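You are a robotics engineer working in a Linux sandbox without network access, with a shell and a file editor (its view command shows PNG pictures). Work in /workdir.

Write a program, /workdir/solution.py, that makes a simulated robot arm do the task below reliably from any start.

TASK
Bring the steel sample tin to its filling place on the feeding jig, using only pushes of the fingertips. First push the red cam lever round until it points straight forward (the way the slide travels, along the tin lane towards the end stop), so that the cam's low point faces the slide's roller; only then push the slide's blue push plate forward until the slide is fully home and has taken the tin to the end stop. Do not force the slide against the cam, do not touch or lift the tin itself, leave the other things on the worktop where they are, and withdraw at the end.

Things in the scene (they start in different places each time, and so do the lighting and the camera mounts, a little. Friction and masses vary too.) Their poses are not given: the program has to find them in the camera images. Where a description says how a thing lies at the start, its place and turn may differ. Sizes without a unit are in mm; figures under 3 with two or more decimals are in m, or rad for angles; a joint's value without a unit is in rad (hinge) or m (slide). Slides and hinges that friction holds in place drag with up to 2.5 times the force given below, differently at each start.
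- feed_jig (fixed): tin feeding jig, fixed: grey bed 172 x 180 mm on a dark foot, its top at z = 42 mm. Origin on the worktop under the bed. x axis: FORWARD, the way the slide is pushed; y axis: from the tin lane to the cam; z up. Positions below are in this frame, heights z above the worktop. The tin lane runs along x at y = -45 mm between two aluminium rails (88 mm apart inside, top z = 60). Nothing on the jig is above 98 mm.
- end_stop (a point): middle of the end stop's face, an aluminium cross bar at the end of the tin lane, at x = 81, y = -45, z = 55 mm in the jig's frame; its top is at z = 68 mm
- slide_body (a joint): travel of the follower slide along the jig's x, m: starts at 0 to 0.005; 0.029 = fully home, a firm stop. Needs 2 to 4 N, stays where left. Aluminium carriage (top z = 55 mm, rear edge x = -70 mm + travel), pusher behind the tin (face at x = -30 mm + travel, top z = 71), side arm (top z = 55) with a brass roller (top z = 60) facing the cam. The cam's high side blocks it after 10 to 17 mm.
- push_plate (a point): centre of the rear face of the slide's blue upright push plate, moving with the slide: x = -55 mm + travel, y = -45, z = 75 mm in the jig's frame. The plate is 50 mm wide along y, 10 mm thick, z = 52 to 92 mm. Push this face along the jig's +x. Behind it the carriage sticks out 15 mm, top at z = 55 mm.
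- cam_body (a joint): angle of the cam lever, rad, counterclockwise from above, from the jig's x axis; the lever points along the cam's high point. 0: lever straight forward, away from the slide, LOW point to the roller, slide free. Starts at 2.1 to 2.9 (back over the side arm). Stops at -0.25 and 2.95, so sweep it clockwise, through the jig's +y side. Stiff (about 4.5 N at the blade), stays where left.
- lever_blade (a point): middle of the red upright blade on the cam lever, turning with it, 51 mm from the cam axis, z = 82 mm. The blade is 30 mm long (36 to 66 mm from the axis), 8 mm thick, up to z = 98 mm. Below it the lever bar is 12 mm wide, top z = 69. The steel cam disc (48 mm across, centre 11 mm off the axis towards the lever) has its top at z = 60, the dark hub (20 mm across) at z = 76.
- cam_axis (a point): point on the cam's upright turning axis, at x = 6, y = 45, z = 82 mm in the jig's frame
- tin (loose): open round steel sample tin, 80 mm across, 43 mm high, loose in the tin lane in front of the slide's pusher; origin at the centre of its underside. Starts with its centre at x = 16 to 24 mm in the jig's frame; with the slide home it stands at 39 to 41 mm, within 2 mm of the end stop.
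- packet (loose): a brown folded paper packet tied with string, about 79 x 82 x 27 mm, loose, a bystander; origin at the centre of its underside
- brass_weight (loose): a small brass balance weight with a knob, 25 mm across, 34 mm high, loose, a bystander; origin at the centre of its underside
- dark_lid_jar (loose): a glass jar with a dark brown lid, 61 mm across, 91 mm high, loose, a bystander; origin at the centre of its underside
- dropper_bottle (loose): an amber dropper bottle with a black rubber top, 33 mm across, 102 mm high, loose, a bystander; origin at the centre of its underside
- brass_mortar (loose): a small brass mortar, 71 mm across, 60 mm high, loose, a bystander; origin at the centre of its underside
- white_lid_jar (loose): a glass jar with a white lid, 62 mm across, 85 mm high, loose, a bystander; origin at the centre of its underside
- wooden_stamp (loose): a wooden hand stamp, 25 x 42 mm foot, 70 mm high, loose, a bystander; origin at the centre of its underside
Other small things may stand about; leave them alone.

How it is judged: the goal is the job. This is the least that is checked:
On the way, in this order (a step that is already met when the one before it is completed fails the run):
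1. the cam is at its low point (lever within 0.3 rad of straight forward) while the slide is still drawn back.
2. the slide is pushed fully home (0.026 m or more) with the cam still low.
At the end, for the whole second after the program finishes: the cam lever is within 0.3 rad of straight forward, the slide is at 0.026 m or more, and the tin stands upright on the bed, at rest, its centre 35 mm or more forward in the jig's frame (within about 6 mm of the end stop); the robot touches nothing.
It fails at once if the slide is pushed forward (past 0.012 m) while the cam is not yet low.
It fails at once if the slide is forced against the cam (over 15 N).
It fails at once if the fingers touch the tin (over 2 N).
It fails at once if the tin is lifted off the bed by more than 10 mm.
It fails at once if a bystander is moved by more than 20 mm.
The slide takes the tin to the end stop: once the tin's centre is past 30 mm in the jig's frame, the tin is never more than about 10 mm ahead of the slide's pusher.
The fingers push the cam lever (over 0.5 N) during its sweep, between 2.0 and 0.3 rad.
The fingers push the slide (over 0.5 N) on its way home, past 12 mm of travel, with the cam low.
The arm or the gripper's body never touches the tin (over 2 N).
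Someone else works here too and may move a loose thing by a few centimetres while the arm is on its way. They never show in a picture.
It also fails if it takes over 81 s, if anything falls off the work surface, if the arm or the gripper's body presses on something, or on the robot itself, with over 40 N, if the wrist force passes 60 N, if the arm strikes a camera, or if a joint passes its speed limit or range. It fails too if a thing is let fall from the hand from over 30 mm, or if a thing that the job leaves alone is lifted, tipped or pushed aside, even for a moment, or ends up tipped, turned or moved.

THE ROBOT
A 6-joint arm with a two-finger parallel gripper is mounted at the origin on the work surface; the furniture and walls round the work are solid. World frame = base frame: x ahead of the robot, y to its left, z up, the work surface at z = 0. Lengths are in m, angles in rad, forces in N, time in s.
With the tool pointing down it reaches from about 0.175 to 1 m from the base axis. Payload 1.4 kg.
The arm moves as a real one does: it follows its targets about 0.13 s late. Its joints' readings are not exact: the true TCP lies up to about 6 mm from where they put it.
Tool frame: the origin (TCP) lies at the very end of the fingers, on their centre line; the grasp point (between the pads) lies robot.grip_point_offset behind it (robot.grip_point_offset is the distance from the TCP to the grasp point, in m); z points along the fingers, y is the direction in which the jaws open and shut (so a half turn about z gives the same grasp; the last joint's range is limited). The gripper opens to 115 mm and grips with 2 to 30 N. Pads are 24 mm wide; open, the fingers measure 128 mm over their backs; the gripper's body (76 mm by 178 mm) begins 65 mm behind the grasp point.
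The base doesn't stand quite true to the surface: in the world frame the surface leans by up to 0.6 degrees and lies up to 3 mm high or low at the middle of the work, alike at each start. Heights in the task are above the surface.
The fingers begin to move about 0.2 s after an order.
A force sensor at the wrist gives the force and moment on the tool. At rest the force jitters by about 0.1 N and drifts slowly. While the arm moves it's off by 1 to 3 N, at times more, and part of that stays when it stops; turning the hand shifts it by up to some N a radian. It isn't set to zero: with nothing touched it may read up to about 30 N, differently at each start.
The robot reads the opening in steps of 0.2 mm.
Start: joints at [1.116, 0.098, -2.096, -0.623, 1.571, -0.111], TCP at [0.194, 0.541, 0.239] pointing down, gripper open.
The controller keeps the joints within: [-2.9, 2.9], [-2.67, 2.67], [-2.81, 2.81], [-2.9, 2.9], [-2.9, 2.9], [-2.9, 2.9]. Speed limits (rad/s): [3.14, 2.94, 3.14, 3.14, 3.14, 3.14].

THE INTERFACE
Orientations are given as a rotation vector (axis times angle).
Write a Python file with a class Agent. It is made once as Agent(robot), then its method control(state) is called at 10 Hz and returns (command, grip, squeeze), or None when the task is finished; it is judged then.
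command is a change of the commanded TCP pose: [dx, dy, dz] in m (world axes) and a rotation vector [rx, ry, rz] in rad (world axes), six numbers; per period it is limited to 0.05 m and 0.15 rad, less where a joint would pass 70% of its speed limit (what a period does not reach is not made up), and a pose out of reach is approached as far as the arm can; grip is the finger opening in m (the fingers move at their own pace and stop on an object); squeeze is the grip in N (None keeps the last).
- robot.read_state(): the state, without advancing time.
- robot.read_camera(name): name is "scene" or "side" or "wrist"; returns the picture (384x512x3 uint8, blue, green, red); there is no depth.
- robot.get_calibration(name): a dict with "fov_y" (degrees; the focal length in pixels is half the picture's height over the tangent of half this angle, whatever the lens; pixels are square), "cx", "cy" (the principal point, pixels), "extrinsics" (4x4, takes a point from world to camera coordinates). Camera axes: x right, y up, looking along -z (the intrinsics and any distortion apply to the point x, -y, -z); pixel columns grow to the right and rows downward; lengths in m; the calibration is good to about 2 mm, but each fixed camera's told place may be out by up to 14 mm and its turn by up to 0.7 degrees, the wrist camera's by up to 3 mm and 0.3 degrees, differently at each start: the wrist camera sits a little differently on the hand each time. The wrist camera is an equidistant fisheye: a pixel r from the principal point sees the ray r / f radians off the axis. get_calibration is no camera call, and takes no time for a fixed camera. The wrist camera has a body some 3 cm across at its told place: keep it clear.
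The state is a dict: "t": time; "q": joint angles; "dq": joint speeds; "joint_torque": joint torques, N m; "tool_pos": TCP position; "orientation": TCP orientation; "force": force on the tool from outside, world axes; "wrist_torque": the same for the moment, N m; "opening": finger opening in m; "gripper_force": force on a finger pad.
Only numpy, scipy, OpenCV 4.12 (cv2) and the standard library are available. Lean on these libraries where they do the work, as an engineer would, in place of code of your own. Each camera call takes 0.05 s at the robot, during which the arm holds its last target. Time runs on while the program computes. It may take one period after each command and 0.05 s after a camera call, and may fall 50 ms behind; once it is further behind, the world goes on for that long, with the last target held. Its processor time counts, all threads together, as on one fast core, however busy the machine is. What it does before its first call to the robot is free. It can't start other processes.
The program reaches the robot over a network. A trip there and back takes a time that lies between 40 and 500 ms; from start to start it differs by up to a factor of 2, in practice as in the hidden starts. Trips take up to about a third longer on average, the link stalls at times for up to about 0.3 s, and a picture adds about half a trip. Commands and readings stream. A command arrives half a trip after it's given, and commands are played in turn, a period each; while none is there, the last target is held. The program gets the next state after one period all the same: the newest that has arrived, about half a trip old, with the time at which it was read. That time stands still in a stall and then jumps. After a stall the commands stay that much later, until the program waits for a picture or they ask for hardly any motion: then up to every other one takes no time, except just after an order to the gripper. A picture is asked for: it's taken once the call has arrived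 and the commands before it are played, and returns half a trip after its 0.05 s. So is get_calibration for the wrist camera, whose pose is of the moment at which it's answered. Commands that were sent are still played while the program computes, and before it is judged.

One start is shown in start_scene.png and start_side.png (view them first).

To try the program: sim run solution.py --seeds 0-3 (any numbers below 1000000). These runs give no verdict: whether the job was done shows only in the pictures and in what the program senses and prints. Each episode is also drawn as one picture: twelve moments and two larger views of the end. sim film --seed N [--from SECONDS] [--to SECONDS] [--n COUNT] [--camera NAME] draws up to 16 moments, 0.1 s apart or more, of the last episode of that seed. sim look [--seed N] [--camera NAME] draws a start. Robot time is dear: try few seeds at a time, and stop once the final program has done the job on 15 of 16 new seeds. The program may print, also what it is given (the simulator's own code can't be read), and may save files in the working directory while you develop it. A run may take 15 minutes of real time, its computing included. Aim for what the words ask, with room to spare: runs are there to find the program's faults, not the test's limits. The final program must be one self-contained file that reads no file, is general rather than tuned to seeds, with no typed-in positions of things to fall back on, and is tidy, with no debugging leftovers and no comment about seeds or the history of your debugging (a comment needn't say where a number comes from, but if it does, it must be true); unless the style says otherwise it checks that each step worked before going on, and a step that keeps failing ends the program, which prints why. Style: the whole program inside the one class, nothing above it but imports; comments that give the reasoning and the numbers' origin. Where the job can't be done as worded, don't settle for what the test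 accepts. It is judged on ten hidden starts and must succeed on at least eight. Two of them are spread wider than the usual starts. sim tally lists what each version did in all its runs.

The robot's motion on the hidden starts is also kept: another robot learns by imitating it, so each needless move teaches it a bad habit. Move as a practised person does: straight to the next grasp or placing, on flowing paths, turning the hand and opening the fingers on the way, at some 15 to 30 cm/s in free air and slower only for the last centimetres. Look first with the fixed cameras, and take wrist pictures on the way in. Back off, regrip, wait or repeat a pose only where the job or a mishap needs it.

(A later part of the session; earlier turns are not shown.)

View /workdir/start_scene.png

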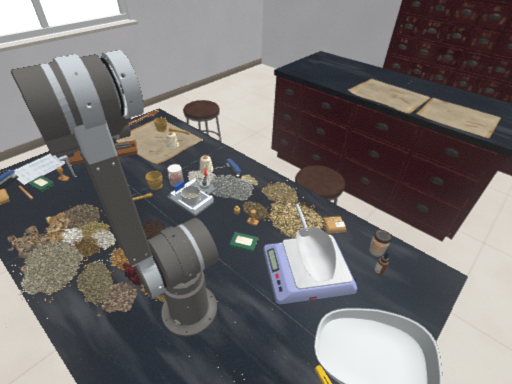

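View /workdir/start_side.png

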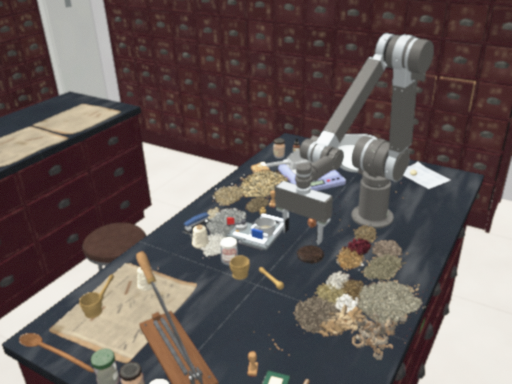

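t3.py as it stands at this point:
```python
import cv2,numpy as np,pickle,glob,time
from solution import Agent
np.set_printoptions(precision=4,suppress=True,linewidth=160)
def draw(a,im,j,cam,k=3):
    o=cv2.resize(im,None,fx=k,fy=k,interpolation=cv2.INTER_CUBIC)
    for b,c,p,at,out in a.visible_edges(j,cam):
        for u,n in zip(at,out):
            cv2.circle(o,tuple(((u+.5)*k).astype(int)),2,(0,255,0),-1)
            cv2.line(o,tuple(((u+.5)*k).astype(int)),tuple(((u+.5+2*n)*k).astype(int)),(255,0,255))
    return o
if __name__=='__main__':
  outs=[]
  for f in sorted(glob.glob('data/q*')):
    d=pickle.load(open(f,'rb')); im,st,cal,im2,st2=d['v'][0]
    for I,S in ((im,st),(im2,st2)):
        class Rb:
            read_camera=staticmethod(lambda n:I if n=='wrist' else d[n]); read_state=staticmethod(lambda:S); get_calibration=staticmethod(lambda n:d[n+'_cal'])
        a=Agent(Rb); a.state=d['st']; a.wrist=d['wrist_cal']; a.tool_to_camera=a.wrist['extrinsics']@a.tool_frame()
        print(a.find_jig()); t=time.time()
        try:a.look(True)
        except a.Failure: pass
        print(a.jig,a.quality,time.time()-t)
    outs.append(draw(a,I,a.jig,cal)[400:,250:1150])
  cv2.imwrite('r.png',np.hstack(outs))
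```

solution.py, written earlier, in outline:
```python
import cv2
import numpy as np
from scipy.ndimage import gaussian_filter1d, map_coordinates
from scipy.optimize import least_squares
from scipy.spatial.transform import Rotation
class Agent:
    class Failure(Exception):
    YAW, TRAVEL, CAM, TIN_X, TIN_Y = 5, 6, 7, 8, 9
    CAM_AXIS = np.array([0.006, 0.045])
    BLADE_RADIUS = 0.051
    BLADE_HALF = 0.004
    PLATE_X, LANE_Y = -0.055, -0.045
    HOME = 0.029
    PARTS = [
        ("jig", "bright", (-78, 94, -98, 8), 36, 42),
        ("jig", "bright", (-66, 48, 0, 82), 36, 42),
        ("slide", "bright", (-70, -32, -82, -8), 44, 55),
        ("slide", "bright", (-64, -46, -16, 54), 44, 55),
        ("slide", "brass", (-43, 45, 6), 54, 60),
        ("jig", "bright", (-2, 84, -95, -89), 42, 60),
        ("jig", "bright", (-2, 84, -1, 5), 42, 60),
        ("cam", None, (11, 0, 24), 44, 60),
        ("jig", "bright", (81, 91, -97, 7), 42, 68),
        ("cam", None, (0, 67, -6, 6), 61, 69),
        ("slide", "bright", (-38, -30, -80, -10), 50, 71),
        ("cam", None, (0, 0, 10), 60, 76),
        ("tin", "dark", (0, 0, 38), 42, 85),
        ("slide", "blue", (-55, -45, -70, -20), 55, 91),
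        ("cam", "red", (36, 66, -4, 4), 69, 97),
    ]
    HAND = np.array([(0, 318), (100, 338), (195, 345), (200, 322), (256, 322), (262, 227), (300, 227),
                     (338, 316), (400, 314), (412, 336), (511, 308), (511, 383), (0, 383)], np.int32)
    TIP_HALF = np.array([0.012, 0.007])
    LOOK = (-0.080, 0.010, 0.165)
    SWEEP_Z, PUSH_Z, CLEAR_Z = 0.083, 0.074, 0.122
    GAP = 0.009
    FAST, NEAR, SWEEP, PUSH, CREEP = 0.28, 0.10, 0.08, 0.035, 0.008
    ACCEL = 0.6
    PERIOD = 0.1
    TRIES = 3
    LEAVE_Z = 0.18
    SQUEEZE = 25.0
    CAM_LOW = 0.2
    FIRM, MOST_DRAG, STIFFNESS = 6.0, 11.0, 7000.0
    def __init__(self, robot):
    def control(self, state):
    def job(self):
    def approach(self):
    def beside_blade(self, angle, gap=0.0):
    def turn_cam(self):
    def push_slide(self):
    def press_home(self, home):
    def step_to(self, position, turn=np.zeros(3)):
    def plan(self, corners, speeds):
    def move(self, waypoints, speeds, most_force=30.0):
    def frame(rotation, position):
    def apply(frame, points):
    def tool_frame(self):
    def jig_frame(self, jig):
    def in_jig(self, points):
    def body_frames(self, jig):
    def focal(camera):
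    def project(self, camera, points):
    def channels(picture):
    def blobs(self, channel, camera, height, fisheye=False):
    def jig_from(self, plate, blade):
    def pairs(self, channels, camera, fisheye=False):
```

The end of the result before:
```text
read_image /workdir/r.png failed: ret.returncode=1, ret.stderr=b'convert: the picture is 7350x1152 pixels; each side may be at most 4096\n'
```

```bash
cd /workdir; cat > ba.py <<'E'
import pickle,glob,sys,numpy as np,cv2
from solution import Agent
from t3 import draw
from scipy.optimize import least_squares
np.set_printoptions(precision=3,suppress=True,linewidth=170)
a=Agent(None); V=[]
for r,f in enumerate(sorted(glob.glob('data/r*'))):
    for k,(im,st,cam,g,j,q) in enumerate([x for x in pickle.load(open(f,'rb'))['fits'] if x[5]['bright']>.45][:3]):
        V.append(dict(r=r,k=k,im=im,st=st,cam=cam,j=j.copy(),ch=a.channels(im)))
P0=[list(p) for p in a.PARTS]; idx=[];sig=[]
given={(2,0),(5,3),(6,2),(8,0),(10,1),(4,1),(12,0),(12,1)}
for i,p in enumerate(P0):
    if p[1]:
        for k in range(len(p[2])):
            idx.append((i,k)); sig.append(.01 if (i,k) in((4,1),(12,0),(12,1)) else .5 if (i,k) in given or i>12 else 3)
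d0=np.array([P0[i][2][k] for i,k in idx],float); sig=np.array(sig); d=d0.copy()
def setd(d):
    P=[[p[0],p[1],list(p[2]),p[3],p[4]] for p in P0]
    for (i,k),v in zip(idx,d):P[i][2][k]=v
    a.PARTS=[(p[0],p[1],tuple(p[2]),p[3],p[4]) for p in P]; a.outlines=[a.outline(p[2]) for p in a.PARTS]
n=len(d);N=n+10*len(V)
for it,reach in enumerate((5,5,4,3,3,2,2,2)):
    setd(d); A=[];B=[]
    for vi,v in enumerate(V):
        a.state=v['st']; M=a.match_edges(v['j'],v['cam'],v['ch'],reach,v['ch']); r=a.misfits(v['j'],v['cam'],M); J=np.zeros((len(r),N))
        for k in range(10):
            e=np.zeros(10);e[k]=1e-5;J[:,n+10*vi+k]=(a.misfits(v['j']+e,v['cam'],M)-r)/1e-5
        G=[(a.misfits(v['j'],v['cam'],[(m[0],m[1],m[2]+e,*m[3:]) for m in M])-r)/.01 for e in np.eye(3)[:2]*1e-5]
        row=0
        for m in M:
            i=[i for i,p in enumerate(a.PARTS) if p[0]==m[0] and p[1]==m[1] and all(np.abs(a.outlines[i][0]-q[:2]).sum(1).min()<1e-9 for q in m[2])][0]
            for q in m[2]:
                nr=a.outlines[i][1][np.abs(a.outlines[i][0]-q[:2]).sum(1).argmin()]; c=idx.index((i,0))
                if len(a.PARTS[i][2])==3: J[row,c:c+3]=G[0][row],G[1][row],G[0][row]*nr[0]+G[1][row]*nr[1]
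                elif abs(nr[0])>.5: J[row,c+(nr[0]>0)]=G[0][row]
                else: J[row,c+2+(nr[1]>0)]=G[1][row]
                row+=1
        w=np.concatenate([m[5] for m in M])/np.sqrt(1+(r/(reach/3))**2)/2
        A.append(J*w[:,None]);B.append(-r*w); v['rms']=np.median(abs(r))
        def pr(c,res,s):
            z=np.zeros((1,N))
            for k,x in c: z[0,k]=x/s
            A.append(z);B.append([-res/s])
        o=n+10*vi
        for k in (3,4): pr([(o+k,1)],v['j'][k],.007)
        if v['k']:
            u=V[vi-1]['j']
            for k,s in [(0,.001),(1,.001),(2,.001),(3,.003),(4,.003)]+([(6,.0002),(8,.0003)] if v['k']==1 else [(7,.01)]): pr([(o+k,1),(o-10+k,-1)],v['j'][k]-u[k],s)
    A.append(np.eye(n,N)/sig[:,None]);B.append((d0-d)/sig)
    x=np.linalg.lstsq(np.vstack(A),np.concatenate(B),rcond=None)[0]; d+=x[:n]
    for vi,v in enumerate(V): v['j']+=x[n+10*vi:n+10*vi+10]
setd(d)
for p,q in zip(a.PARTS,P0): print(p[0],p[1],np.round(p[2],1),q[2])
for v in V: print(v['r'],v['k'],v['j']*[1e3,1e3,1e3,1,1,1,1e3,1,1e3,1e3],round(v['rms'],2))
o=[]
for v in V[3:9]:
    a.state=v['st'];o.append(draw(a,v['im'],v['j'],v['cam'])[50:1050,150:1200])
cv2.imwrite('r.png',np.vstack([np.hstack(o[:3]),np.hstack(o[3:])]))
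E
python3 ba.py
```

View /workdir/r.png

```text
jig bright [-76.4  94.8 -96.7   8.6] (-78, 94, -98, 8)
jig bright [-66.5  45.2  -0.   82.7] (-66, 48, 0, 82)
slide bright [-69.8 -32.  -82.9  -7.4] (-70, -32, -82, -8)
slide bright [-65.9 -48.3 -16.   54.7] (-64, -46, -16, 54)
slide brass [-44.8  45.    5.7] (-43, 45, 6)
jig bright [ -5.3  84.  -97.3 -89.5] (-2, 84, -95, -89)
jig bright [-5.1 84.  -0.7  6.5] (-2, 84, -1, 5)
cam None [11  0 24] (11, 0, 24)
jig bright [ 80.8  94.2 -96.8   6.5] (81, 91, -97, 7)
cam None [ 0 67 -6  6] (0, 67, -6, 6)
slide bright [-39.  -30.6 -82.6  -7.5] (-38, -30, -80, -10)
cam None [ 0  0 10] (0, 0, 10)
tin dark [ 0.   0.  37.4] (0, 0, 38)
slide blue [-54.2 -45.2 -69.8 -20.4] (-55, -45, -70, -20)
cam red [36.3 66.  -3.6  3.6] (36, 66, -4, 4)
0 0 [415.203 320.487   4.778  -0.003  -0.003  -1.901   3.799   2.526  21.824 -43.467] 0.25
0 1 [415.822 320.336   4.358  -0.003  -0.004  -1.901   3.802   0.064  21.727 -43.755] 0.25
0 2 [414.168 320.667   4.498  -0.003  -0.004  -1.899  28.761   0.061  38.505 -44.161] 0.25
1 0 [417.191 329.458   2.04   -0.003  -0.003  -1.848   3.934   2.429  19.808 -46.746] 0.25
1 1 [416.454 329.591   1.684  -0.003  -0.003  -1.848   3.972   0.025  19.7   -47.008] 0.25
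1 2 [415.592 328.981   1.707  -0.003  -0.002  -1.848  28.266   0.02   38.294 -47.26 ] 0.25
2 0 [403.35  287.362   2.333   0.001  -0.003  -1.898   2.517   2.854  17.374 -43.574] 0.25
2 1 [401.585 287.82    2.069   0.002  -0.004  -1.897   2.464   0.13   17.216 -43.807] 0.25
2 2 [401.085 288.247   3.008   0.001  -0.004  -1.898  29.016   0.125  39.091 -43.425] 0.25
3 0 [435.468 266.66    3.977  -0.     -0.     -1.596   1.415   2.108  29.339 -44.386] 0.25
3 1 [434.244 266.463   3.949  -0.     -0.001  -1.598   1.432   0.089  29.248 -44.865] 0.25
3 2 [434.053 266.655   4.048  -0.     -0.001  -1.599  28.342   0.085  38.17  -43.774] 0.25
```

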